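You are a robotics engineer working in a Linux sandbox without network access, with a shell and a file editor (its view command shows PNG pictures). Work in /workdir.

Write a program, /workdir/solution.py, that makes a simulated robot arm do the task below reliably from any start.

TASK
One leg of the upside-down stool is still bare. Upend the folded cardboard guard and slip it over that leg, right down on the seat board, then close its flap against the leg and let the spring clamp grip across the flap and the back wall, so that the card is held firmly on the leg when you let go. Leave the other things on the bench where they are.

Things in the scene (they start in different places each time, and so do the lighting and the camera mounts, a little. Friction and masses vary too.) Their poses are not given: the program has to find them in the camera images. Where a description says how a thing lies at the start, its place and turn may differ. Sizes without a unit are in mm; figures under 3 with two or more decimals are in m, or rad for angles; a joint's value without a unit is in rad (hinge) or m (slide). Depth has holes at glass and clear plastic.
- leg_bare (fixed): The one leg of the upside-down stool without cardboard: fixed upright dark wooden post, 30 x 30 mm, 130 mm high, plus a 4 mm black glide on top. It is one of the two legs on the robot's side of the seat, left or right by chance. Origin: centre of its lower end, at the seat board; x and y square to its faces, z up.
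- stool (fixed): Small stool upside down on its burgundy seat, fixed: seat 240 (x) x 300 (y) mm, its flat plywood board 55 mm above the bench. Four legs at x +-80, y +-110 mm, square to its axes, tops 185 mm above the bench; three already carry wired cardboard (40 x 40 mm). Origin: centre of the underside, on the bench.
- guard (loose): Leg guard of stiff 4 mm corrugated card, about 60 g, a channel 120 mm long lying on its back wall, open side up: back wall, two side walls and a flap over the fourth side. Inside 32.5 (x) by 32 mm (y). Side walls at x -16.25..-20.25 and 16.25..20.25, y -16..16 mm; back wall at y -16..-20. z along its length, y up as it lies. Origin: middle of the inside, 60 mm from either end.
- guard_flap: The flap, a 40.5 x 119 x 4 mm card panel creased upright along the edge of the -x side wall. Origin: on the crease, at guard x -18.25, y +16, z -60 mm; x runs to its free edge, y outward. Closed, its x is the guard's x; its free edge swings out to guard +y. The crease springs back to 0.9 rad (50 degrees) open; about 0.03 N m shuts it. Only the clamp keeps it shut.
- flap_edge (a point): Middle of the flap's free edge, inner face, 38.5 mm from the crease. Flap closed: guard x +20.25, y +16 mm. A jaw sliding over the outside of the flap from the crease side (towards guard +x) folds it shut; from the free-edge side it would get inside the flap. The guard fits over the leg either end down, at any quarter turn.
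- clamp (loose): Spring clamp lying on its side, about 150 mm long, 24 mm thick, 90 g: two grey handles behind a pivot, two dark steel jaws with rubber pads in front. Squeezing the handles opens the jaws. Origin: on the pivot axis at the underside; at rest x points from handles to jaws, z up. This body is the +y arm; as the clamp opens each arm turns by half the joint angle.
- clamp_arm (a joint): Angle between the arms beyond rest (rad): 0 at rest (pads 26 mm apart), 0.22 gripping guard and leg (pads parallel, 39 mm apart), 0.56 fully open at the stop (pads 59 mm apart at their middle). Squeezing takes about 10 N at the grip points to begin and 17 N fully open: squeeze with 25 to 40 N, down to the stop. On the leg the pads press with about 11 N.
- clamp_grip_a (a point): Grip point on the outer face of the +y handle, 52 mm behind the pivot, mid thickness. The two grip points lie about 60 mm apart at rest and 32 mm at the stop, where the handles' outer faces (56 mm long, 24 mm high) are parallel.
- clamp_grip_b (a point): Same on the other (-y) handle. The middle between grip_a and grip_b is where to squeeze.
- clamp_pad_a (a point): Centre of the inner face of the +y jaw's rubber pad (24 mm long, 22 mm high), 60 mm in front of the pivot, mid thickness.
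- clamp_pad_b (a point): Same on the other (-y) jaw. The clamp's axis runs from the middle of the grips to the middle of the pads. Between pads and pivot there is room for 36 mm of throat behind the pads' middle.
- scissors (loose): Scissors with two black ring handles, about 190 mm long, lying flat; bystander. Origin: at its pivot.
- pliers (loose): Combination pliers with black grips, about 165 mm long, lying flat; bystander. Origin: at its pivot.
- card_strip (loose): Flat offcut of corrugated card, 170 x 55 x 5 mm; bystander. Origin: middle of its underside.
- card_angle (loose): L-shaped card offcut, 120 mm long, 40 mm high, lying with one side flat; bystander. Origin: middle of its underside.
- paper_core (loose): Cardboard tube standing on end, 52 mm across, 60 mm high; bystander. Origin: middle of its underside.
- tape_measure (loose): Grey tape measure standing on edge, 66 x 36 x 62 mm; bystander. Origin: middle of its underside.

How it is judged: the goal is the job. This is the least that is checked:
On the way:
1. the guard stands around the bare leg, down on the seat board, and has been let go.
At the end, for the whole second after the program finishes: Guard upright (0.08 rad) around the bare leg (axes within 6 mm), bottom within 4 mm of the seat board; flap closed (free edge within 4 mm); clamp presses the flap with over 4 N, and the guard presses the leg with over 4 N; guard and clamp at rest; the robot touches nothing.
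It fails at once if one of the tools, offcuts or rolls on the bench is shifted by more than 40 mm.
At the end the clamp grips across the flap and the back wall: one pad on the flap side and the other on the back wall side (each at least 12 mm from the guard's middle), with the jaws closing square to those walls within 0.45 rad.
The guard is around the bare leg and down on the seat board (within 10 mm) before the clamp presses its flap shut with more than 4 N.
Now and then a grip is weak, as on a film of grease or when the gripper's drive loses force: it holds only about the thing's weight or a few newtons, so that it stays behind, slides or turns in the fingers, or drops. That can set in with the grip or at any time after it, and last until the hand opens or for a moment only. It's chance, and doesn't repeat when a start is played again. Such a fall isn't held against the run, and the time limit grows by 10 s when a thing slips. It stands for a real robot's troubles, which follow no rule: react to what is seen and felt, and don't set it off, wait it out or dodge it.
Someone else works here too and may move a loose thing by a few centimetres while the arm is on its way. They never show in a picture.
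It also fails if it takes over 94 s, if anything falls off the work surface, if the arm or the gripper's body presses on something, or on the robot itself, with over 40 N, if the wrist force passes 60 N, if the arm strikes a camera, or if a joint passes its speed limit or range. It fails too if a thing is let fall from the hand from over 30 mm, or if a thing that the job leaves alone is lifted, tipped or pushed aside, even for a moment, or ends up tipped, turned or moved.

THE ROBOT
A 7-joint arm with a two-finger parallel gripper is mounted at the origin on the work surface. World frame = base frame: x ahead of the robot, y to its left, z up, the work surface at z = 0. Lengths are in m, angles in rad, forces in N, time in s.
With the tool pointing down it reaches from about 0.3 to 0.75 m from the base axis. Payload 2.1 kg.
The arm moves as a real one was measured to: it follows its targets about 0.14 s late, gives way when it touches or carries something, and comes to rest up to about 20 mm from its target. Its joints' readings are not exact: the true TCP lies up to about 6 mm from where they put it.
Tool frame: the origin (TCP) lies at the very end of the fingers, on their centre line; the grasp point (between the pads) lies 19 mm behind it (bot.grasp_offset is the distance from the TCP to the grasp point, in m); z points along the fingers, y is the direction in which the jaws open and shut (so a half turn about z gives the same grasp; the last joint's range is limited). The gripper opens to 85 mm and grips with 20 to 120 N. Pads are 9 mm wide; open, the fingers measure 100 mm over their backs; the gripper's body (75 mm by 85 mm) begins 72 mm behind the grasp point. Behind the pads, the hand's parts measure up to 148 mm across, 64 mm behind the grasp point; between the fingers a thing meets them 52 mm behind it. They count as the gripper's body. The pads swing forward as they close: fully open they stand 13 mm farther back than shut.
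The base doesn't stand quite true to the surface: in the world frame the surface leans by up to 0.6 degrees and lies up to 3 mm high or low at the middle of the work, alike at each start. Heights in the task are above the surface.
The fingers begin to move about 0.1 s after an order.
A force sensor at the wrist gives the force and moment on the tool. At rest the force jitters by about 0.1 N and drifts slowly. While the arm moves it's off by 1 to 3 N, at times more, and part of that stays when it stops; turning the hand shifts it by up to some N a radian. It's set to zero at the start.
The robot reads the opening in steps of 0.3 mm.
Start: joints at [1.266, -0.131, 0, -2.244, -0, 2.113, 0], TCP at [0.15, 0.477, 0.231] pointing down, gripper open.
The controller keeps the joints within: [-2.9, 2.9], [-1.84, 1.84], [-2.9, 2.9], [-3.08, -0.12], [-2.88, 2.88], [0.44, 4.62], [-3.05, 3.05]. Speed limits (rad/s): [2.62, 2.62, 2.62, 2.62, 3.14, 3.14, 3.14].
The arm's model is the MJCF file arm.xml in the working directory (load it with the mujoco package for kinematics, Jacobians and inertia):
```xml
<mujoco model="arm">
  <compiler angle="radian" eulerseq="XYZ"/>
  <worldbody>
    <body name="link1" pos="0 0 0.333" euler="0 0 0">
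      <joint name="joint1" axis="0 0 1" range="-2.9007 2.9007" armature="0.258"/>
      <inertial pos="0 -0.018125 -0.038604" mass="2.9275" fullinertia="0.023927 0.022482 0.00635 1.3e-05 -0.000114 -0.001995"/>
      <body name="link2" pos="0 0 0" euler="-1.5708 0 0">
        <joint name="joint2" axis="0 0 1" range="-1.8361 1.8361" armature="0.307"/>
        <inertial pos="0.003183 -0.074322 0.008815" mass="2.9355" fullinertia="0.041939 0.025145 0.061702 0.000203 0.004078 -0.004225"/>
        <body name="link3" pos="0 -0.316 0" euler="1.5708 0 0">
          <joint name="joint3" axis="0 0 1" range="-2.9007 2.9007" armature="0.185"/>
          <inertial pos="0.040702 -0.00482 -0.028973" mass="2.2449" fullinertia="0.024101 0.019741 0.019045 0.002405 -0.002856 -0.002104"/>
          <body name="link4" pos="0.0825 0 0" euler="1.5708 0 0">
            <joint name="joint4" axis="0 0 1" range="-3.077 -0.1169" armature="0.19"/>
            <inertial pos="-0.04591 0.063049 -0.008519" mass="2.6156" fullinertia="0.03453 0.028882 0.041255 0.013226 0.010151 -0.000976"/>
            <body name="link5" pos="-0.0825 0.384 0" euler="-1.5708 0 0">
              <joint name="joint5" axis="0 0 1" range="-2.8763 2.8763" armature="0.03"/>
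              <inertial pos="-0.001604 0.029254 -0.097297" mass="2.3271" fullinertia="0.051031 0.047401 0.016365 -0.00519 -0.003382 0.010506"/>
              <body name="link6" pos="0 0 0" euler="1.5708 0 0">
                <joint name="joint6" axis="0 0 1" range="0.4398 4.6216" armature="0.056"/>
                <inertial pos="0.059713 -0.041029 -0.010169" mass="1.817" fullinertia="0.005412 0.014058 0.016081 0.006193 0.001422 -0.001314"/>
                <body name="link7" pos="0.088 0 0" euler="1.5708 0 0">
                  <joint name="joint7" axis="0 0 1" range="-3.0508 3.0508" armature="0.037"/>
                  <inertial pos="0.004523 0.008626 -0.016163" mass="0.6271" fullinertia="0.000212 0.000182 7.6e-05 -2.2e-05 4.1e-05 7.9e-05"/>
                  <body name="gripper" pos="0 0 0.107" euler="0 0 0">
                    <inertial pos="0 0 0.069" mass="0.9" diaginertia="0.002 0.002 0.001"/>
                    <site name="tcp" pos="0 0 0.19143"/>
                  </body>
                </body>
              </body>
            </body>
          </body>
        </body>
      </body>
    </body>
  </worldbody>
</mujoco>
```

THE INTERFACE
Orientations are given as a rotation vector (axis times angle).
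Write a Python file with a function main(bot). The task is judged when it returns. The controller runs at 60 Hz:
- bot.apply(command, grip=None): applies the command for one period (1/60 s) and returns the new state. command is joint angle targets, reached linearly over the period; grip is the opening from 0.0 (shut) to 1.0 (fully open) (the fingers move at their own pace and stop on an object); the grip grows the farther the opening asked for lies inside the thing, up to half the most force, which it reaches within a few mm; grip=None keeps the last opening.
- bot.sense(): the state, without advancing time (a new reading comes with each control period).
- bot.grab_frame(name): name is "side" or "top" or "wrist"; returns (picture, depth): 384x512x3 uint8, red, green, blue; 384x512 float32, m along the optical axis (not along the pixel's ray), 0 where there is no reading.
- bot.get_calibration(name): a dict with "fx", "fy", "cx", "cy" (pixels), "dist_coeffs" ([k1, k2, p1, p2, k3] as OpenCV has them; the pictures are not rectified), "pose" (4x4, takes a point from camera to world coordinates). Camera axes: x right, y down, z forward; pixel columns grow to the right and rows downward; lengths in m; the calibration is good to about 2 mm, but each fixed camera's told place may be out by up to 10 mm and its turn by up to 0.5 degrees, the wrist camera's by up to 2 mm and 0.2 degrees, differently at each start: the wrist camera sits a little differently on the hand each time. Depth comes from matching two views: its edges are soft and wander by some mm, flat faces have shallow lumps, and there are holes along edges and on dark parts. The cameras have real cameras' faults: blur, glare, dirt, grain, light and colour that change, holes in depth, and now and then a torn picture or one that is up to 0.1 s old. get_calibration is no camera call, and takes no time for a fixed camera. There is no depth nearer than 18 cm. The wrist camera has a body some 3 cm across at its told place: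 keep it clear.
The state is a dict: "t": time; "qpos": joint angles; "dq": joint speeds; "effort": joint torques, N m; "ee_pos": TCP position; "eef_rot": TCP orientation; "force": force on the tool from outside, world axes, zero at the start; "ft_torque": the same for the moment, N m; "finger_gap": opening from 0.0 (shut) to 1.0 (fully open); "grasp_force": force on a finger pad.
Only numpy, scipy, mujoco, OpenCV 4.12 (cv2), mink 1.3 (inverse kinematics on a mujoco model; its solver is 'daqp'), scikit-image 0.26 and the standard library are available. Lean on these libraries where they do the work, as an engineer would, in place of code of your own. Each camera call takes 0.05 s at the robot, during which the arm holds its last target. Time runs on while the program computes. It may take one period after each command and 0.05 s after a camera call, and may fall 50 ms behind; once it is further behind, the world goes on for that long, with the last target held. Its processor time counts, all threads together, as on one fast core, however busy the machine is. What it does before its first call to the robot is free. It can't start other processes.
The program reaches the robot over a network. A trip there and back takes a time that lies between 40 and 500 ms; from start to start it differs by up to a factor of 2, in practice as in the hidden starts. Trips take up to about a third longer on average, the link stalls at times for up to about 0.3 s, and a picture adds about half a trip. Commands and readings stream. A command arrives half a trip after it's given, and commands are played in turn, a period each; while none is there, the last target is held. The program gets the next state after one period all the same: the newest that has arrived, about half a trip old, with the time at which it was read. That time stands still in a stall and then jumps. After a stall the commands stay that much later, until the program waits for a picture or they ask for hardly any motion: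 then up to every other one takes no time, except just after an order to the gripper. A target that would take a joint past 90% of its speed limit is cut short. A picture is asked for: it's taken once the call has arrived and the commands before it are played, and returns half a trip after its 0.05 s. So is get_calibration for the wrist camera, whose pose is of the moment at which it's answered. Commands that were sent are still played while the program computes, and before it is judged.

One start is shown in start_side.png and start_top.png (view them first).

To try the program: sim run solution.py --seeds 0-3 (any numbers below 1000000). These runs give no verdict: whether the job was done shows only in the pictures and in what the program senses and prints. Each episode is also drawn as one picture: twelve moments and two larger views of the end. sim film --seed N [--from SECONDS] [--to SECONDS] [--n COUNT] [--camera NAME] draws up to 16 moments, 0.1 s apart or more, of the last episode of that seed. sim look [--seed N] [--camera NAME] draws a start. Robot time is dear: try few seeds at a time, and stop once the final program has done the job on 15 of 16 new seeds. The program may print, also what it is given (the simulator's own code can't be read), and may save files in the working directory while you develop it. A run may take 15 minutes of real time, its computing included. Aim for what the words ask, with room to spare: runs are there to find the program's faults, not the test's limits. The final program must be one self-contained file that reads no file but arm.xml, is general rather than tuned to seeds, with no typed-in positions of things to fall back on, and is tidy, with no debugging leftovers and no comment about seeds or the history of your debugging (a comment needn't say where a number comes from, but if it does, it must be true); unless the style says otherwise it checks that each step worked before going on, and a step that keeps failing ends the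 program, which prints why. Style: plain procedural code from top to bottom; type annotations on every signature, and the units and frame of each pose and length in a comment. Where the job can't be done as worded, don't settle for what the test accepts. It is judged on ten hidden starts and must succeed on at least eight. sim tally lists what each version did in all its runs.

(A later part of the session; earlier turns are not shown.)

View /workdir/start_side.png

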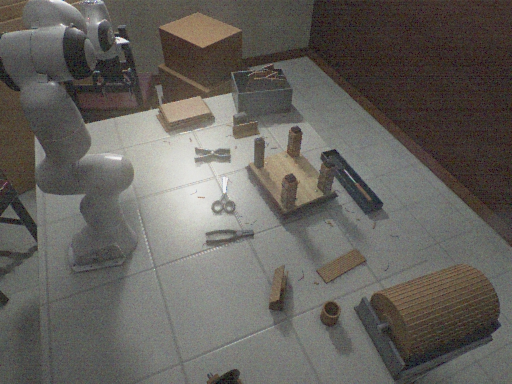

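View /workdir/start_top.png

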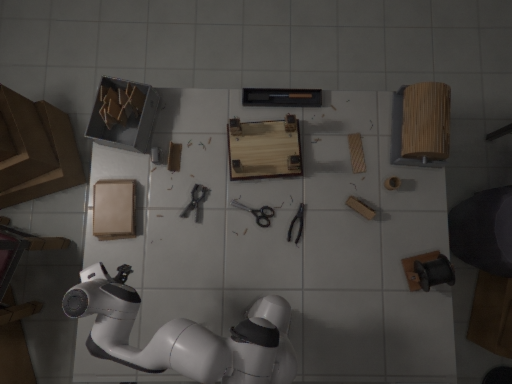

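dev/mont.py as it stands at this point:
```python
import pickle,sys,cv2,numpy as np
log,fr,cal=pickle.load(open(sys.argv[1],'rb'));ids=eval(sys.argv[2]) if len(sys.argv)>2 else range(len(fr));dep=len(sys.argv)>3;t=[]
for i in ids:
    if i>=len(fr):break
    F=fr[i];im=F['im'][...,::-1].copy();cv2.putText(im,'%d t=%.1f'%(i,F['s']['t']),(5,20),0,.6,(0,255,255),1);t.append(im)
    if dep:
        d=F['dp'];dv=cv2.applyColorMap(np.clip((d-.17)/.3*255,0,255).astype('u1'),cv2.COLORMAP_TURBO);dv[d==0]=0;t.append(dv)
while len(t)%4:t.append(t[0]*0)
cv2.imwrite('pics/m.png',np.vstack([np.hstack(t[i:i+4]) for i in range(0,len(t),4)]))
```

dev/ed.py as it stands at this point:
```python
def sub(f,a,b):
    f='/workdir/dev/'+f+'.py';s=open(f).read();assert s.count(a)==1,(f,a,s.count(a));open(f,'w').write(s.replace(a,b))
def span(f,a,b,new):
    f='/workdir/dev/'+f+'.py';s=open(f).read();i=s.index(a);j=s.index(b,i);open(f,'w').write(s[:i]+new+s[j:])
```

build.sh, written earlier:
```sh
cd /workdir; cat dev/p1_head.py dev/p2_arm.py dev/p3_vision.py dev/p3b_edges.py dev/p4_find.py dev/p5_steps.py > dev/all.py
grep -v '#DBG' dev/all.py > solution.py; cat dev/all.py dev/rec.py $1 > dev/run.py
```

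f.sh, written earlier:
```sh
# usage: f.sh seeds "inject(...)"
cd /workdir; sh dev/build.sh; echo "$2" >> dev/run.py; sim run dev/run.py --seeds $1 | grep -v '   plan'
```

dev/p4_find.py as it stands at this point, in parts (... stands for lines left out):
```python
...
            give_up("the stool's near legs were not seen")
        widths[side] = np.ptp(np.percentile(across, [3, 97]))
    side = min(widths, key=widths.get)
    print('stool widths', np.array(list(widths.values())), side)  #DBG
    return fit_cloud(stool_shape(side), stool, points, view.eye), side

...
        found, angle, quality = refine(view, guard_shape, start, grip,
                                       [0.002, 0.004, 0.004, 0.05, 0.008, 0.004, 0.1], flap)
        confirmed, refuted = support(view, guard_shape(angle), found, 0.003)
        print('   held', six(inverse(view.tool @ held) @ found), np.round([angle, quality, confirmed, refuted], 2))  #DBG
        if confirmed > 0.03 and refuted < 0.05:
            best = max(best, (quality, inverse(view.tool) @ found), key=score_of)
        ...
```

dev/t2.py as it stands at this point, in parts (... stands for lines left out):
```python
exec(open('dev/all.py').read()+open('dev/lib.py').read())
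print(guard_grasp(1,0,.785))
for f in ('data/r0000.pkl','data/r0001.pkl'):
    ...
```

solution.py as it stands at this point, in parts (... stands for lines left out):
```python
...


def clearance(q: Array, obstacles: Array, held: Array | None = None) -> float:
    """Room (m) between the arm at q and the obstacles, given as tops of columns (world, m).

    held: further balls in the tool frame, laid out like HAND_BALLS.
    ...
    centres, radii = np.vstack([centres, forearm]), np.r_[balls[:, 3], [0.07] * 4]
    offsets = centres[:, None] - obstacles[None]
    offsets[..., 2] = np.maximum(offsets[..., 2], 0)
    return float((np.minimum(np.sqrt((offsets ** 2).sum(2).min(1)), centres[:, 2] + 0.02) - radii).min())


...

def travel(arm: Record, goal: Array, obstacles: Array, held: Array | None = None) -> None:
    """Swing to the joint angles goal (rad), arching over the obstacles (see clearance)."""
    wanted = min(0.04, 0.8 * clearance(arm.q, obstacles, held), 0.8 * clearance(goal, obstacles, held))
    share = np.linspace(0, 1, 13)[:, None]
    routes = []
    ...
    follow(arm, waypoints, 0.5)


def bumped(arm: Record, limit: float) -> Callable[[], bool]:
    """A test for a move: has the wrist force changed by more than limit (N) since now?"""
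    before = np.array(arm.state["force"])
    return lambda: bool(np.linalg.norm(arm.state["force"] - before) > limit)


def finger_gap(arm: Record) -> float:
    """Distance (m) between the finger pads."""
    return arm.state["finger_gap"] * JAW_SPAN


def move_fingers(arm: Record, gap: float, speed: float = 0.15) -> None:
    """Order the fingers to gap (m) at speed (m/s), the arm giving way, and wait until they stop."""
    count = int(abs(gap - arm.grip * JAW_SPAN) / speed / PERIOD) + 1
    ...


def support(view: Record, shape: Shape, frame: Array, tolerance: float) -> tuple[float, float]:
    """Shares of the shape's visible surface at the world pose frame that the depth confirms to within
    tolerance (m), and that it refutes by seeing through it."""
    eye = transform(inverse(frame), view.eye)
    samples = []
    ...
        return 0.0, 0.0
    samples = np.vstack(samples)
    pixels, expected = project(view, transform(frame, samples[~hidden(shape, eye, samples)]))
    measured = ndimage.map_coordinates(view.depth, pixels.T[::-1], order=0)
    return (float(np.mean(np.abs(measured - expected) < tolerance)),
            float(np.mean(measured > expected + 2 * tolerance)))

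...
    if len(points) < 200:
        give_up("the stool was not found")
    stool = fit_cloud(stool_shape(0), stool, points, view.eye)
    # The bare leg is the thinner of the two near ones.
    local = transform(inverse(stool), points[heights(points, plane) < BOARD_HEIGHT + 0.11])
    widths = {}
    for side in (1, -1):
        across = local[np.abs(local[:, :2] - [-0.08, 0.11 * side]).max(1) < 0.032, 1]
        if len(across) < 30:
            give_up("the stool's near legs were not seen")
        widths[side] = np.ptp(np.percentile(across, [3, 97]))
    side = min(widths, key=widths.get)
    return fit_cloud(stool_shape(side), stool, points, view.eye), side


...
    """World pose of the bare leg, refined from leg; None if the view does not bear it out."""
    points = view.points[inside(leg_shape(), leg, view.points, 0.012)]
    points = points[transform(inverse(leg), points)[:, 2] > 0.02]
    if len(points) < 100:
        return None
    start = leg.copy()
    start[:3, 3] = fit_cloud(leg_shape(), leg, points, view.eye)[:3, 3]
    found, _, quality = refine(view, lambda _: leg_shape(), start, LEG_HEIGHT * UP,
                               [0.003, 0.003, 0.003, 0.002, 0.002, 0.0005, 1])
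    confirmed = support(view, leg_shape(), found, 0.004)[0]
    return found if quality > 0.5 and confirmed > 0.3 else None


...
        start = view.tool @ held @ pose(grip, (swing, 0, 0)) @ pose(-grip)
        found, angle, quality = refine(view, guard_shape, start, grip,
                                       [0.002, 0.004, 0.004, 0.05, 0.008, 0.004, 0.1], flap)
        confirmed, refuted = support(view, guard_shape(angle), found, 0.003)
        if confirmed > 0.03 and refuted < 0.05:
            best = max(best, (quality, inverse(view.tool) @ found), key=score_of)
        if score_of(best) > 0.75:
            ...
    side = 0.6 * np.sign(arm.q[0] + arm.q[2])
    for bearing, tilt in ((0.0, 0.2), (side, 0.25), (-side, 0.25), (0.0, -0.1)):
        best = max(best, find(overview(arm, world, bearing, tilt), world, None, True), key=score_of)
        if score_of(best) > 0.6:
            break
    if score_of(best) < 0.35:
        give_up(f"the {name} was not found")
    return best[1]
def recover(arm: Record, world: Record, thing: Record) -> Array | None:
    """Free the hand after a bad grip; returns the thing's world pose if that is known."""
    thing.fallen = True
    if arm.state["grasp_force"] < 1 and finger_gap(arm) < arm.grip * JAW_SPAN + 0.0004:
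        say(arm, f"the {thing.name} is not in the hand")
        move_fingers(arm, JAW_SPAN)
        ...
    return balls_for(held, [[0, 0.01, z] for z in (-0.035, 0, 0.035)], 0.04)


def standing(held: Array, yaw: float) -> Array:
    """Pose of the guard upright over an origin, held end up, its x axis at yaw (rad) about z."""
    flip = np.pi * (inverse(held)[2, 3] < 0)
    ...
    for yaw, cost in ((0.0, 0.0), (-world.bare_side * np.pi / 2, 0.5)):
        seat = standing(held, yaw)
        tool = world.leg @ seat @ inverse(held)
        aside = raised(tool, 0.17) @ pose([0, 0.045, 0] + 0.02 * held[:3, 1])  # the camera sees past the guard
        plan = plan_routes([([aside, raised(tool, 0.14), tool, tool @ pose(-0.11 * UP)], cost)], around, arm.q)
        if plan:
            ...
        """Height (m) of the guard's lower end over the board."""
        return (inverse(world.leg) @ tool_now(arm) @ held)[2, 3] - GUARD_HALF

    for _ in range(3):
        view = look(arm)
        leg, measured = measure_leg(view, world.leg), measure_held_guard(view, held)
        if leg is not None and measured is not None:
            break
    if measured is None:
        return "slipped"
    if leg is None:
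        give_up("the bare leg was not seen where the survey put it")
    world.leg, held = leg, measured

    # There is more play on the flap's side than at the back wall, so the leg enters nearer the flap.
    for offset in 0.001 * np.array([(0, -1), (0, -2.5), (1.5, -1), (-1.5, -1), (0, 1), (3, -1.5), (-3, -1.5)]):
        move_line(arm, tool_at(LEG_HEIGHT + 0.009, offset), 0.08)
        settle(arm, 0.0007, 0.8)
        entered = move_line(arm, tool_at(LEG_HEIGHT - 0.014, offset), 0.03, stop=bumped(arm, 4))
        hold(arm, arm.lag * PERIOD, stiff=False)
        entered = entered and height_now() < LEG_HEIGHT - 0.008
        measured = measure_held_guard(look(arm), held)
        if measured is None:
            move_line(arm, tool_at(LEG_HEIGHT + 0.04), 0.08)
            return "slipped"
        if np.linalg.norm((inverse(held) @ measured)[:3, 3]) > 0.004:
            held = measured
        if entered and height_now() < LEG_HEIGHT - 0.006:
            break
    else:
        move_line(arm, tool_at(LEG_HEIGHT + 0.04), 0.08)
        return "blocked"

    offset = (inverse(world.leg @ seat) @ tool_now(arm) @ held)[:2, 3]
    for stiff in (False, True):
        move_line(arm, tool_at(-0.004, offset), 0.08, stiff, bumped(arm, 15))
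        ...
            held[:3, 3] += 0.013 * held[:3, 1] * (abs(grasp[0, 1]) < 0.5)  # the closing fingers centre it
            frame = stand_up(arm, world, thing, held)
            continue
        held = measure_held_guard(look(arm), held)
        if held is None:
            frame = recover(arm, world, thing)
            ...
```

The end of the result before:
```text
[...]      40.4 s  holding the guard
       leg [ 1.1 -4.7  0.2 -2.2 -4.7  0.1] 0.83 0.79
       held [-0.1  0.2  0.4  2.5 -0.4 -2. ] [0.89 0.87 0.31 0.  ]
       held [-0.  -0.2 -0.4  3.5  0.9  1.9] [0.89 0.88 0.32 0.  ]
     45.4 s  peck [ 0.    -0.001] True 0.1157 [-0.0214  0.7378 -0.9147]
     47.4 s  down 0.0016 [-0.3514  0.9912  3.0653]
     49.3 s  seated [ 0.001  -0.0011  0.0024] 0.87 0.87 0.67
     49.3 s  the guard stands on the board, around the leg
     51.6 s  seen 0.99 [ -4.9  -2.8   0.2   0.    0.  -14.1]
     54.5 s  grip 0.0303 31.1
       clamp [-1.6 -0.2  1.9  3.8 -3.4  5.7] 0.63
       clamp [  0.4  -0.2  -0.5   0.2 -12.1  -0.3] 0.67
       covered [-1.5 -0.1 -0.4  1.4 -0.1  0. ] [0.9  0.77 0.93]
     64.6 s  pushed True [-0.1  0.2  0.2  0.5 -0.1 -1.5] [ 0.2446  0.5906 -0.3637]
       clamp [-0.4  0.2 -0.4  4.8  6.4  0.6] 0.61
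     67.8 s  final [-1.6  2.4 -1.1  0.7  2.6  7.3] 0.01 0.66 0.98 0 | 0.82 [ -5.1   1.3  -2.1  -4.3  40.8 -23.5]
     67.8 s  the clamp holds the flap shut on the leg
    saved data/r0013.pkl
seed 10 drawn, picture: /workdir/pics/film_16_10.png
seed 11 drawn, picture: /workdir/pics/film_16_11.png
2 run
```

```bash
cd /workdir; python dev/mont.py data/r0012.pkl "[5,6,13,14,15,16,17,18]" d; python - <<'E'
import pickle,numpy as np
np.set_printoptions(precision=2,suppress=True,linewidth=170)
for f,a,b in(('r0013',24.2,32),('r0012',33.4,34.4)):
  log,fr,cal=pickle.load(open(f'data/{f}.pkl','rb'))
  for c,s,g in log[::(9 if b-a>2 else 2)]:
    if a<s['t']<b: print('%.2f %.1f %.1f %.1f'%(s['t'],g*85,s['finger_gap']*85,s['grasp_force']),s['force'],s['ee_pos']*1000)
E
sim film --seed 11 --from 22 --to 39 --n 12
```

View /workdir/pics/m.png

```text
24.33 85.0 85.1 0.0 [-0.2  -0.28 -0.21] [384.86 242.44   9.35]
24.48 68.0 85.1 0.0 [-0.14  0.17  0.07] [384.72 242.58   9.42]
24.63 46.2 68.5 4.7 [-0.36 -2.18  6.13] [384.72 242.58   9.42]
24.78 36.5 46.6 1.1 [ 0.73 -0.04  1.53] [390.46 244.81  20.61]
24.93 36.5 36.8 20.9 [ 0.97 -0.25  4.39] [388.97 244.38  19.69]
25.08 36.5 36.8 20.7 [ 1.16 -0.02  5.25] [388.96 244.34  19.59]
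25.23 36.5 36.8 20.9 [ 0.26 -0.07 -0.59] [385.49 243.57  20.36]
25.38 36.5 36.8 21.2 [-1.24 -0.6  -2.39] [382.34 241.64  30.59]
25.53 36.5 36.8 21.2 [-1.03 -0.89 -0.2 ] [385.25 242.05  60.04]
25.68 36.5 36.8 21.2 [-0.02  1.1   0.17] [387.01 242.61  95.15]
25.83 36.5 36.8 21.2 [-0.28  0.47  0.16] [386.05 242.56 119.6 ]
25.98 36.5 36.8 21.2 [-0.54 -0.17  0.21] [384.07 242.01 128.41]
26.72 36.5 36.8 21.3 [-0.13 -0.31 -0.41] [383.51 242.23 128.11]
26.87 36.5 36.8 21.3 [-0.45 -0.49 -0.67] [383.88 242.61 128.7 ]
27.02 36.5 36.8 21.3 [-0.09 -0.54 -0.82] [384.85 246.26 131.89]
27.17 36.5 36.8 21.3 [-0.13 -0.66 -0.88] [386.4  256.34 138.26]
27.32 36.5 36.8 21.2 [ 0.17 -1.18 -0.81] [387.94 271.1  147.24]
27.47 36.5 36.8 21.2 [-0.16  0.03 -0.44] [390.71 283.26 154.46]
27.62 36.5 36.8 21.2 [ 1.05 -1.4   0.53] [397.09 287.74 154.2 ]
27.77 36.5 36.8 21.2 [0.37 0.93 1.42] [409.2  284.67 144.74]
27.92 36.5 36.8 21.2 [ 0.76  0.49 -0.24] [427.26 279.67 132.61]
28.07 36.5 36.8 21.2 [-0.37  1.65  0.11] [447.24 279.62 126.72]
28.22 36.5 36.8 21.1 [ 0.24  1.45 -1.39] [462.55 285.98 128.86]
28.37 36.5 36.8 21.1 [-0.55  2.05 -1.5 ] [469.6  294.32 133.33]
28.52 36.5 36.8 21.1 [-0.46  2.14 -0.95] [471.17 298.28 136.03]
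28.67 36.5 36.8 21.1 [-0.24  0.94 -0.89] [471.84 297.36 136.8 ]
28.82 36.5 36.8 21.1 [-0.11  1.09 -0.76] [472.16 296.42 136.89]
28.97 36.5 36.8 21.1 [ 0.39  0.83 -0.77] [471.67 296.63 136.61]
29.12 36.5 36.8 21.1 [ 0.01  1.51 -0.93] [471.04 296.71 134.21]
29.27 36.5 36.8 21.1 [ 0.37  1.13 -0.63] [471.04 296.01 128.52]
29.42 36.5 36.8 21.1 [ 0.3   0.92 -1.05] [471.22 296.4  118.88]
29.57 36.5 36.8 21.1 [ 0.12  1.05 -1.01] [471.7  296.86 106.8 ]
29.72 44.3 36.8 20.8 [-0.15  0.87  1.88] [471.02 295.11 105.83]
29.87 53.1 44.5 0.4 [-0.24  0.98 -0.06] [471.06 295.16 105.82]
30.02 60.0 53.5 0.2 [-0.6   1.25 -0.26] [471.06 295.16 105.82]
30.17 60.0 60.0 0.2 [-0.3   1.17 -0.37] [471.06 295.16 105.82]
30.32 71.4 60.0 0.2 [-0.48  1.05 -0.26] [471.06 295.16 105.82]
30.47 85.0 71.2 0.0 [-0.24  1.22 -0.15] [471.07 295.16 105.82]
30.62 85.0 85.1 0.0 [-0.02  1.31 -0.6 ] [471.09 295.19 105.8 ]
30.77 85.0 85.1 0.0 [-0.48 -0.09 -0.07] [471.15 295.31 105.73]
30.92 85.0 85.1 0.0 [ 0.12  0.42 -0.74] [471.2  299.16 104.86]
31.07 85.0 85.1 0.0 [-0.17  0.46 -1.35] [472.15 309.18 111.39]
31.22 85.0 85.1 0.0 [ 0.37  1.02 -0.82] [472.69 325.75 128.96]
31.37 85.0 85.1 0.0 [ 0.3   1.   -0.29] [472.81 346.28 150.79]
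31.52 85.0 85.1 0.0 [-0.2   1.75  0.66] [472.03 363.81 168.7 ]
31.67 85.0 85.1 0.0 [-0.33  1.78  0.24] [471.76 373.31 177.77]
31.82 85.0 85.1 0.0 [-0.07  1.43 -0.64] [472.01 374.96 179.32]
33.41 38.5 39.3 34.1 [-0.35 -0.08 -0.54] [521.86  76.5  295.4 ]
33.44 38.5 39.3 34.1 [-0.18  0.05 -0.61] [522.    76.47 295.31]
33.48 38.5 39.3 34.1 [-0.01 -0.31 -0.56] [522.08  76.45 295.16]
33.51 38.5 39.3 34.1 [-0.21 -0.07 -0.83] [522.06  76.46 295.12]
33.54 38.5 39.3 34.1 [-0.48 -0.36 -0.33] [522.05  76.51 295.15]
33.58 38.5 39.3 34.1 [ 0.1  -0.17 -0.76] [522.05  76.55 295.16]
33.61 38.5 39.3 34.1 [-0.09 -0.15 -0.17] [522.04  76.58 295.16]
33.64 38.5 39.3 34.1 [-0.1  -0.19 -0.62] [522.04  76.62 295.17]
33.67 38.5 39.3 34.1 [-0.14 -0.26 -0.58] [522.06  76.67 295.21]
33.71 38.5 39.3 34.1 [-0.15 -0.17 -0.5 ] [522.11  76.76 295.3 ]
33.74 38.5 39.3 34.1 [-0.37 -0.18 -0.1 ] [522.18  76.87 295.36]
33.77 38.5 39.3 34.1 [-0.26 -0.31 -0.45] [522.27  76.95 295.3 ]
33.81 38.5 39.3 34.1 [-0.15 -0.21 -0.32] [522.32  76.96 295.06]
33.84 38.5 39.3 34.1 [-0.03 -0.57 -0.42] [522.34  76.95 294.66]
33.88 38.5 39.3 34.1 [ 0.25 -0.33 -0.65] [522.34  76.94 294.11]
33.91 38.5 39.3 34.1 [ 0.21 -0.1  -0.41] [522.31  76.94 293.42]
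33.94 38.5 39.3 34.1 [ 0.08 -0.21 -0.34] [522.27  76.96 292.58]
33.98 38.5 39.3 34.1 [-0.23  0.02 -0.45] [522.21  77.02 291.59]
34.01 38.5 39.3 34.1 [ 0.3  -0.22 -0.34] [522.13  77.13 290.46]
34.04 38.5 39.3 34.1 [-0.07 -0.49 -0.26] [522.03  77.26 289.21]
34.08 38.5 39.3 34.1 [ 0.38 -0.44 -0.3 ] [521.89  77.43 287.85]
34.11 38.5 39.3 34.7 [ 0.53 -1.    5.67] [521.71  77.61 286.44]
34.14 38.5 39.3 34.3 [-0.53 -0.48  0.76] [521.45  77.89 285.47]
34.17 38.5 39.3 34.2 [-0.08  0.04  0.1 ] [521.19  78.06 284.19]
34.21 38.5 39.3 34.2 [-0.58  0.2   0.5 ] [521.05  78.2  282.7 ]
34.24 38.5 39.3 34.2 [-0.55 -0.11 -0.07] [520.93  78.34 281.13]
34.27 38.5 39.3 34.2 [-0.21 -0.21 -0.09] [520.81  78.5  279.54]
picture: /workdir/pics/part_0_11.png
```

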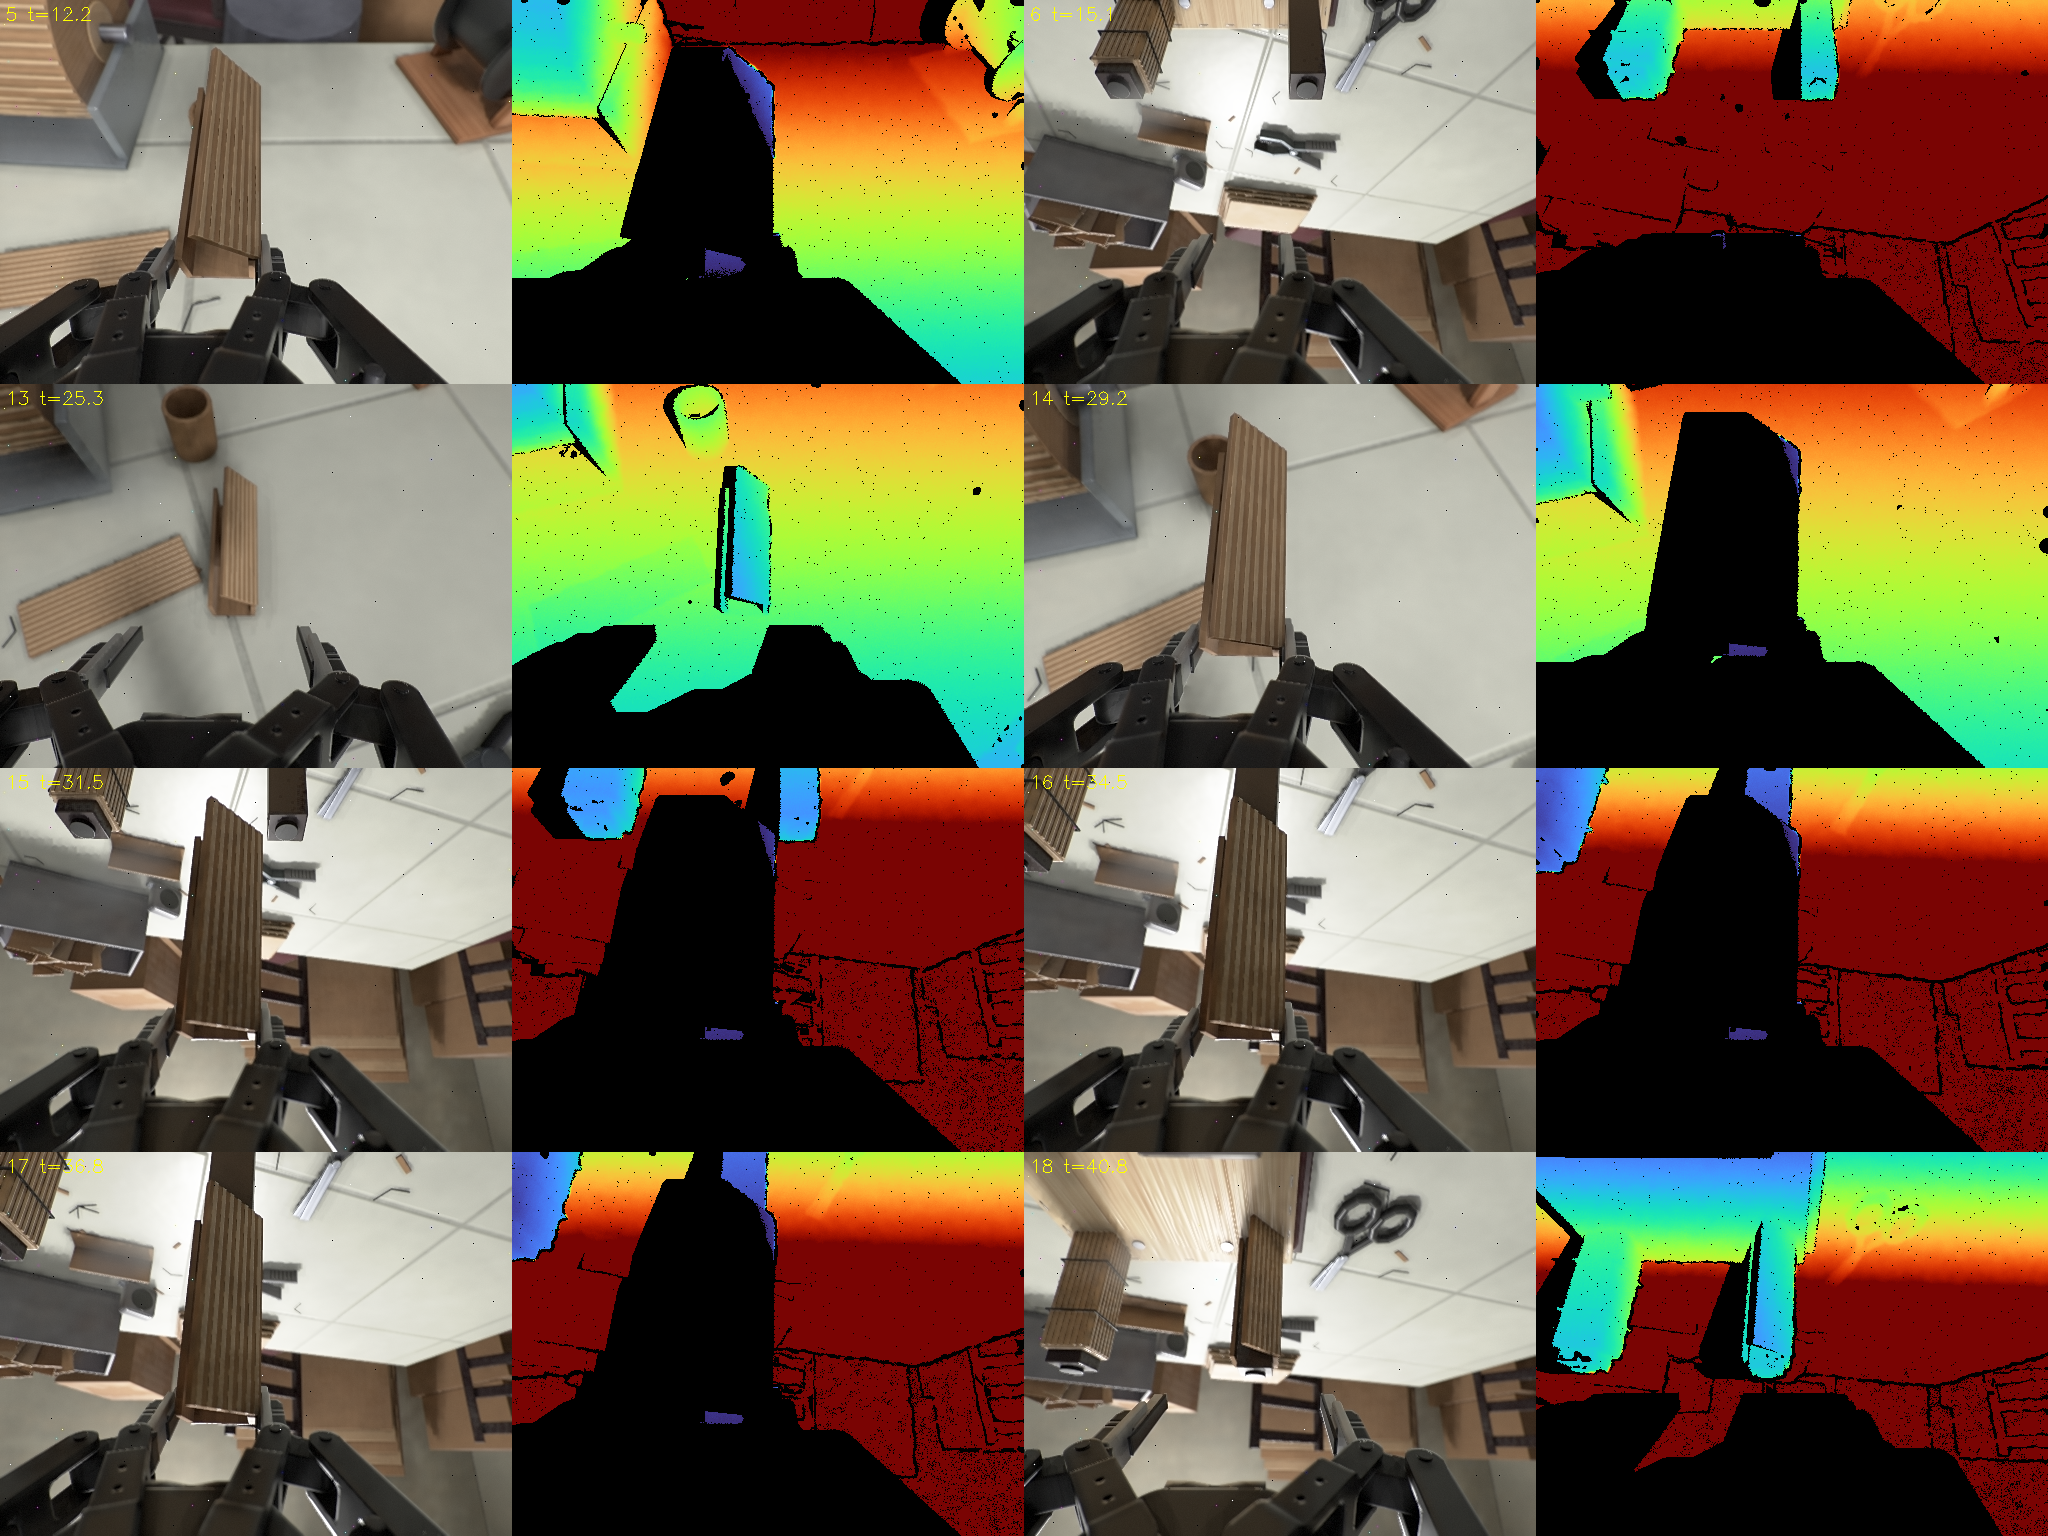

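```bash
cd /workdir/dev; python - <<'E'
from ed import *
span('p3_vision','    measured = ndimage.map_coordinates','\n\n\n' if False else '    return (float(np.mean(np.abs(measured','''    measured = ndimage.map_coordinates(view.depth, pixels.T[::-1], order=0, cval=-1)
    measured, expected = measured[measured >= 0], expected[measured >= 0]
    if len(measured) < 10:
        return 0.0, 0.0
''')
sub('p3_vision','''Shares of the shape's visible surface at the world pose frame that the depth confirms to within
    tolerance (m), and that it refutes by seeing through it."""''','''How the depth bears out the shape at the world pose frame.

    Returns the shares of its surface in view that are met within tolerance (m), and seen through.
    """''')
span('p4_find','    # The bare leg is the thinner','    print(\'stool widths','''    # The bare leg is the thinner of the two near ones.
    widths = {1: 0.0, -1: 0.0}
    for other in views:
        local = transform(inverse(stool), other.points[other.points[:, 2] > BOARD_HEIGHT + 0.03])
        for side in widths:
            across = local[(np.abs(local - [-0.08, 0.11 * side, 0.125]) < [0.032, 0.032, 0.04]).all(1), 1]
            if len(across) > 30:
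                widths[side] = max(widths[side], np.ptp(np.percentile(across, [4, 96])))
    side = min(widths, key=widths.get)
''')
span('p4_find','    if len(points) < 100:\n        return None','    found, _, quality = refine(view, lambda _: leg','''    start = leg.copy()
    if len(points) > 100:
        start[:3, 3] = fit_cloud(leg_shape(), leg, points, view.eye)[:3, 3]
''')
sub('p4_find','''    confirmed = support(view, leg_shape(), found, 0.004)[0]''','''    confirmed, refuted = support(view, leg_shape(), found, 0.004)''')
sub('p4_find','if quality > 0.5 and confirmed > 0.3 else None','if quality + confirmed > 0.8 and refuted < 0.2 else None')
sub('p4_find','''        confirmed, refuted = support(view, guard_shape(angle), found, 0.003)
''','''        refuted = support(view, guard_shape(angle), found, 0.003)[1]
''')
sub('p4_find','np.round([angle, quality, confirmed, refuted], 2)','np.round([angle, quality, refuted], 2)')
sub('p4_find','if confirmed > 0.03 and refuted < 0.05:','if refuted < 0.1:')
span('p2_arm','    return float((np.minimum(np.sqrt','# ------','''    from_things = np.sqrt((offsets ** 2).sum(2).min(1)) - radii
    from_base = (np.linalg.norm(centres[:, :2], axis=1) - 0.12 - radii)[:len(balls)]
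    return float(min(from_things.min(), from_base.min(), (centres[:, 2] + 0.02 - radii).min()))


''')
sub('p2_arm','and the obstacles, given as tops of columns (world, m).','and its own base or the obstacles, tops of columns (world, m).')
span('p2_arm','    wanted = min(0.04','def bumped','''    share = np.linspace(0, 1, 21)
    wanted = np.minimum(0.05, np.minimum(clearance(arm.q, obstacles, held) + 0.12 * share,
                                         clearance(goal, obstacles, held) + 0.12 * (1 - share)) - 0.01)
    routes = []
    for arch in (0.0, 0.12, 0.25, 0.4, 0.6):  # rad by which the shoulder leans back midway
        waypoints = arm.q + np.outer(share, goal - arm.q)
        waypoints[:, 1] -= arch * np.sin(np.pi * share)
        room = np.array([clearance(q, obstacles, held) for q in waypoints])
        routes.append(((room - wanted).min(), (room - np.minimum(wanted, 0)).min(), waypoints))
        if routes[-1][0] >= 0:
            break
    _, margin, waypoints = max(routes, key=lambda route: route[0])
    if len(routes) > 1: print('   arch', [round(r[0], 3) for r in routes])  #DBG
    if margin < -0.005:
        give_up("there is no free way for the arm")
    follow(arm, waypoints, 0.5)


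''')
span('p2_arm','def bumped','def finger_gap','''def bumped(arm: Record, limit: float) -> Callable[[], bool]:
    """A test for a move: does the wrist force differ from now by over limit (N), longer than a graze?"""
    before, changes = np.array(arm.state["force"]), [0.0, 0.0]

    def test() -> bool:
        changes.append(np.linalg.norm(arm.state["force"] - before))
        return min(changes[-3:]) > limit

    return test


''')
sub('p2_arm','def move_fingers','''def hand_is_empty(arm: Record) -> bool:
    """Whether the fingers have closed as far as ordered without meeting anything."""
    return arm.state["grasp_force"] < 1 and finger_gap(arm) < arm.grip * JAW_SPAN + 0.0004


def move_fingers''')
sub('p5_steps','''if arm.state["grasp_force"] < 1 and finger_gap(arm) < arm.grip * JAW_SPAN + 0.0004:''','if hand_is_empty(arm):')
sub('p5_steps','0.02 * held[:3, 1]','0.035 * held[:3, 1]')
sub('p5_steps','''def standing(''','''def look_at_guard(arm: Record, held: Array) -> tuple[Record, Array | None]:
    """A view, and the guard's pose in the tool frame refined from held; None unless it is held near there."""
    for _ in range(2):
        view = look(arm)
        measured = None if hand_is_empty(arm) else measure_held_guard(view, held)
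        if measured is not None:
            break
    return view, measured


def standing(''')
span('p5_steps','''    for _ in range(3):
        view = look(arm)
        leg, measured''','    offset = (inverse(world.leg @ seat)','''    for _ in range(3):
        view, held = look_at_guard(arm, held)
        if held is None:
            return "slipped"
        leg = measure_leg(view, world.leg)
        if leg is not None:
            break
    else:
        give_up("the bare leg was not seen where the survey put it")
    world.leg = leg

    # There is more play on the flap's side than at the back wall, so the leg enters nearer the flap.
    for offset in 0.001 * np.array([(0, -1.5), (0, -3), (1.5, -1.5), (-1.5, -1.5), (0, 0.5), (3, -2), (-3, -2)]):
        move_line(arm, tool_at(LEG_HEIGHT + 0.009, offset), 0.08)
        settle(arm, 0.0007, 0.8)
        move_line(arm, tool_at(LEG_HEIGHT - 0.015, offset), 0.03, stop=bumped(arm, 4))
        hold(arm, arm.lag * PERIOD, stiff=False)
        measured = look_at_guard(arm, held)[1]
        say(arm, f"peck {offset} {height_now():.4f} {arm.state['force']}")  #DBG
        if measured is None:
            move_line(arm, tool_at(LEG_HEIGHT + 0.04, offset), 0.08)
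            return "slipped"
        if np.linalg.norm((inverse(held) @ measured)[:3, 3]) > 0.004:
            held = measured
        if height_now() < LEG_HEIGHT - 0.007:
            break
    else:
        move_line(arm, tool_at(LEG_HEIGHT + 0.04), 0.08)
        return "blocked"

''')
sub('p5_steps','held = measure_held_guard(look(arm), held)','held = look_at_guard(arm, held)[1]')
sub('p5_steps','if score_of(best) < 0.35:','if score_of(best) < 0.48:')
sub('p5_steps','''        if score_of(best) > 0.6:
            break
    if score''','''        if score_of(best) > 0.65:
            break
    if score''')
E
cd ..; sh dev/build.sh; cat > dev/t8.py <<'E'
exec(open('dev/all.py').read()+open('dev/lib.py').read())
for f in sorted(glob.glob('data/r*')):
    V=load(f);st,side=find_stool(V[1:4]);w=Record(stool=st,bare_side=side,seat=None)
    c=[v for v in V[5:] if v.tool[2,2]<-.999 and abs(v.tool[2,3]-.13)<.01]
    for v in c[:1]:
        s,C=find_clamp(v,w,None,False);P=v.points[heights(v.points,bench_plane(v.points))>.0035];P=P[~inside(clamp_shape(),C,P,.006)]
        L=transform(inverse(C@pose((.007,0,0))),P);L[:,2]=.012;d=abs(face_distances(faces_of(clamp_shape(.56)),L[abs(L).max(1)<.15]))
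        print(f,round(s,2),np.sort(d)[[5,30,100]]*1000 if len(d)>100 else None)
E
export OMP_NUM_THREADS=1 OPENBLAS_NUM_THREADS=1; python dev/t8.py | sed 's/stool widths//'
```

```bash
cd /workdir; sh dev/f.sh 12 "inject('lift',1,.2,.6,.0412)"; sh dev/f.sh 13-15 "inject('travel',2,1.2,.4,.048)"
```

```text
 [0.04 0.03] -1
data/r0000.pkl 0.99 [ 6.76 10.33 14.  ]
 [0.04 0.03] -1
data/r0001.pkl 0.97 [29.14 70.9  73.81]
 [0.03 0.04] 1
data/r0002.pkl 0.96 [21.71 87.5  88.46]
 [0.03 0.04] 1
data/r0003.pkl 0.97 [27.2  68.72 74.92]
 [0.04 0.03] -1
data/r0004.pkl 0.98 [ 17.13  89.05 100.74]
 [0.03 0.04] 1
data/r0005.pkl 0.99 [ 51.27 102.93 113.24]
 [0.03 0.04] 1
data/r0006.pkl 0.93 [15.21 87.43 88.32]
 [0.04 0.03] -1
data/r0007.pkl 0.99 [29.9  31.04 32.48]
 [0.04 0.03] -1
data/r0008.pkl 0.98 [20.65 89.48 98.8 ]
 [0.03 0.04] 1
data/r0009.pkl 0.98 [ 6.51  9.73 13.71]
 [0.03 0.04] 1
data/r0010.pkl 0.98 None
 [0.04 0.03] -1
data/r0011.pkl 0.98 [20.75 30.68 32.02]
 [0.03 0.04] 1
data/r0012.pkl 0.97 None
 [0.03 0.04] 1
data/r0013.pkl 0.98 [20.46 22.81 26.86]
```

```text
seed 12: ran (60.28 s, 2.62 s of it while the program computed)
  peaks (forces smoothed over 0.04 s; joint_speed as a share of its limit): {'wrist_N': 9.79, 'joint_speed': 0.65}
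  printed:
    stool widths [0.0366 0.0278] -1
    guard 0.93 [0.4554 0.39   0.0174]
    clamp 0.75 [ 0.5033 -0.3902  0.0005]
       arch [np.float64(-0.004), np.float64(0.004)]
      7.9 s  seen 0.93 [ -0.5   1.4   2.8   0.  -13.3   0. ]
     10.3 s  grip 0.0390 31.3
    INJECT lift {'t0': 10.4583, 'dur': 0.6, 'gap': 0.0412}
       held [ -1.  -19.2   0.4  74.    0.3   0.2] [0.84 0.19 0.67]
       held [ -0.5 -20.9   2.2  17.  -18.6  -2.3] [0.7  0.23 0.68]
       held [ -1.  -21.7   0.6 -12.9  -5.7   0.6] [0.36 0.2  0.68]
       held [ -0.7 -17.    0.8  99.2 -10.   -0.4] [0.84 0.17 0.68]
       held [ -0.6 -21.7  -1.4 -27.9 -12.7   1.3] [1.24 0.19 0.61]
       held [ -0.8  -7.4  -3.9 286.   -7.6  -1.5] [0.84 0.11 0.73]
       held [  -0.4  -30.9   -0.3 -227.   -13.6   -1.2] [1.01 0.19 0.52]
       held [ -0.9 -17.9   0.2  72.   -4.    0.1] [0.85 0.19 0.67]
       held [ -0.6 -19.6   2.9   7.9 -17.4  -1.7] [0.68 0.25 0.66]
       held [ -1.  -21.1  -0.1 -16.4  -1.4   0.1] [0.26 0.2  0.67]
       held [ -0.8 -17.1   1.2  94.1  -6.7  -0.4] [0.83 0.18 0.66]
       held [ -0.9 -22.1   0.1  -1.3  -4.8   0.5] [1.12 0.2  0.63]
       held [ -0.6  -5.1   6.6 434.9 -22.2  -5.9] [0.78 0.13 0.63]
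       held [  -1.   -28.7    0.  -243.4    0.    -0.1] [0.99 0.2  0.49]
     12.4 s  the guard has shifted in the fingers; laying it back
       arch [np.float64(-0.017), np.float64(0.01)]
     19.6 s  seen 0.96 [  3.8   0.   -1.2   0.  -18.8   0. ]
     22.1 s  grip 0.0393 31.7
       held [  0.   -0.5   1.3  -6.4 -12.   -9.3] [0.78 0.9  0.  ]
     23.5 s  holding the guard
       held [-0.1  0.1 -0.1  5.1  3.6 -1.5] [0.81 0.87 0.01]
       leg [-1.6 -0.9  2.9 -2.  -0.4  0.1] 0.85 0.92
       held [ 0.1  0.2  0.   1.7 -0.7 -1.6] [0.81 0.86 0.  ]
     28.9 s  peck [ 0.     -0.0015] 0.1313 [-1.0533  0.6289  5.3323]
       held [ 0.   0.1 -0.   3.2 -0.5 -1.1] [0.81 0.88 0.  ]
     30.9 s  peck [ 0.    -0.003] 0.1312 [-0.9541  0.7202  4.6568]
       held [ 0.1  0.1  0.  -0.6 -0.9  0. ] [0.82 0.85 0.  ]
     33.6 s  peck [ 0.0015 -0.0015] 0.1138 [-0.4358  0.3783 -0.5699]
     35.6 s  down 0.0023 [-0.8235  0.8966  4.2165]
     37.6 s  seated [ 0.002  -0.002   0.0026] 0.90 0.85 0.68
     37.6 s  the guard stands on the board, around the leg
       arch [np.float64(-0.034), np.float64(-0.002), np.float64(0.025)]
     40.1 s  seen 0.96 [ -0.7  -0.5   2.7   0.    0.  -17.7]
     43.4 s  grip 0.0303 31.2
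       clamp [ -0.6  -1.7   2.1  -0.  -27.4 -34.6] 0.6
       arch [np.float64(-0.015), np.float64(-0.014), np.float64(-0.013), np.float64(-0.012), np.float64(-0.011)]
       clamp [-0.2 -0.1  0.7  2.2 11.9 -0.6] 0.63
       covered [ 3.4  0.6  1.9  1.2 -2.4 -0. ] [1.02 0.66 0.77]
     55.1 s  pushed True [ 0.2  0.9  0.9 -2.6  1.  -0.6] [-0.0742  0.0513 -1.4996]
       clamp [-0.1  0.4 -0.9 22.9  8.3  1.3] 0.59
     58.6 s  final [-3.   2.7 -3.1  0.1  0.2  9.5] 0.04 0.73 0.89 0 | 0.83 [-5.2  2.5 -5.  -2.6 42.   1.8]
     58.6 s  the clamp holds the flap shut on the leg
    saved data/r0014.pkl
seed 12 drawn, picture: /workdir/pics/film_17_12.png
1 run
seed 13: ran (40.83 s, 1.88 s of it while the program computed)
  peaks (forces smoothed over 0.04 s; joint_speed as a share of its limit): {'wrist_N': 7.16, 'joint_speed': 0.6}; upsets: ['guard was moved 32 mm at 5.9 s']
  printed:
    stool widths [0.036  0.0279] -1
    guard 0.89 [0.4724 0.3978 0.0198]
    clamp 0.81 [ 0.4388 -0.3602  0.0025]
      6.9 s  seen 0.91 [-10.    0.2  33.8   0.   -4.9   0. ]
      8.0 s  seen 0.95 [-0.2  0.1 -0.2  0.  -3.   0. ]
     10.3 s  grip 0.0390 30.0
       held [-0.  -1.7 -0.4 -5.5 15.7  0.8] [0.8  0.88 0.  ]
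     11.7 s  holding the guard
       held [-0.1  0.3  0.   5.7  0.1 -1.6] [0.83 0.85 0.  ]
       leg [-3.9  0.2  3.1 -1.3 -0.6  0. ] 0.85 0.92
       held [-0.  -0.  -0.1  0.8  0.1 -1.7] [0.83 0.85 0.  ]
     17.4 s  peck [ 0.     -0.0015] 0.1146 [ 1.5014  0.7013 -0.6046]
     19.4 s  down 0.0018 [-0.8771  1.2042  4.6572]
     21.3 s  seated [ 0.0014 -0.0026  0.0021] 0.90 0.88 0.67
     21.3 s  the guard stands on the board, around the leg
       arch [np.float64(-0.028), np.float64(0.01)]
     24.0 s  seen 0.97 [ -0.8  -4.5   1.3   0.    0.  -14.5]
     26.9 s  grip 0.0303 30.8
       clamp [ -1.4  -0.5   2.2   1.  -29.3   8.4] 0.65
    INJECT travel {'t0': 29.5417, 'dur': 0.4, 'gap': 0.048}
       clamp [  0.1  -0.1  -0.5  -2.7 -13.7  -0.4] 0.65
       covered [  4.2  -1.9   8.1  -0.1 -11.4  -0. ] [0.88 0.79 0.84]
     36.1 s  pushed True [-0.5  0.7  1.2 -1.4  3.4 -2.1] [ 0.8945 -0.3384 -1.5342]
       clamp [-0.4  0.2 -1.9  5.8 14.6 -0.4] 0.55
     39.4 s  final [-1.1 -1.3 -0.3  0.7 -0.1 -8.9] 0.11 0.72 0.83 0 | 0.00 [-579.9    8.6 -105.2    2.1   12.   117.3]
     39.4 s  the clamp holds the flap shut on the leg
    saved data/r0016.pkl
seed 14: ran (45.85 s, 2.23 s of it while the program computed)
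  peaks (forces smoothed over 0.04 s; joint_speed as a share of its limit): {'wrist_N': 7.09, 'joint_speed': 0.69}
  printed:
    stool widths [0.0287 0.037 ] 1
    guard 0.96 [ 0.5176 -0.3106  0.02  ]
    clamp 0.8 [ 0.5489  0.3329 -0.0012]
      7.9 s  seen 0.92 [-2.2  0.7 -1.   0.  -8.5  0. ]
      9.9 s  grip 0.0390 30.6
       held [-0.1  1.5  0.5  2.2  1.7 -1.4] [0.85 0.86 0.  ]
     11.3 s  holding the guard
       arch [np.float64(-0.046), np.float64(-0.042), np.float64(-0.023), np.float64(0.01)]
       held [-0.   0.1  0.   0.7  3.1 -2.8] [0.9  0.88 0.  ]
       leg [-2.2 -2.9 -1.7 -5.5  1.2  0.1] 0.85 0.94
       held [-0.1  0.2  0.   3.2  1.5 -1.2] [0.9  0.86 0.  ]
     17.9 s  peck [ 0.     -0.0015] 0.1318 [-1.5652  0.0323  4.1559]
       held [-0.1 -0.  -0.2  0.7  0.9 -2. ] [0.9  0.85 0.  ]
     20.0 s  peck [ 0.    -0.003] 0.1139 [-0.1187  0.0888 -0.9747]
     21.9 s  down 0.0026 [-1.6644  1.1475  5.6077]
     23.8 s  seated [ 0.0006 -0.0014  0.0026] 0.90 0.83 0.71
     23.8 s  the guard stands on the board, around the leg
     28.3 s  seen 0.98 [ -1.7  -4.8  -0.6   0.    0.  -27.6]
     31.2 s  grip 0.0303 31.3
       clamp [ -0.1  -1.    2.5   1.6 -33.   -8.7] 0.69
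    INJECT travel {'t0': 33.7667, 'dur': 0.4, 'gap': 0.048}
       clamp [-0.  -0.   0.3 -0.7  0.7 -0.2] 0.68
       covered [-0.4  1.6 -0.4  6.4  1.5  0. ] [0.91 0.72 0.98]
     40.5 s  pushed True [ 0.1  0.5  0.2 -1.7  0.9 -0.7] [-0.0069  0.715  -0.7907]
       clamp [ 0.2  0.1  0.7  0.3 10.   0.4] 0.61
     44.2 s  final [ -1.2   3.7  -1.4   0.8  -0.4 -18.6] 0.01 0.69 0.98 0 | 0.79 [ -5.5   2.1  -4.9  -0.6  49.4 -41.6]
     44.2 s  the clamp holds the flap shut on the leg
    saved data/r0017.pkl
seed 15: ran (12.72 s, 0.72 s of it while the program computed)
  peaks (forces smoothed over 0.04 s; joint_speed as a share of its limit): {'wrist_N': 3.06, 'joint_speed': 0.57}
  printed:
    stool widths [0.0273 0.0378] 1
    guard 0.89 [0.4879 0.371  0.0192]
    clamp 0.88 [ 0.5007 -0.3177  0.0006]
      7.5 s  seen 0.91 [-2.5 -0.2  2.9  0.   3.2  0. ]
      9.9 s  grip 0.0390 29.8
       held [ -1.1  -0.8  -0.7  -8.1 -21.3  -0. ] [0.84 0.88 0.  ]
     11.3 s  holding the guard
     11.3 s  giving up: the leg cannot be reached with the guard
    saved data/r0015.pkl
seed 13 drawn, picture: /workdir/pics/film_20_13.png
seed 14 drawn, picture: /workdir/pics/film_20_14.png
seed 15 drawn, picture: /workdir/pics/film_20_15.png
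3 run
```

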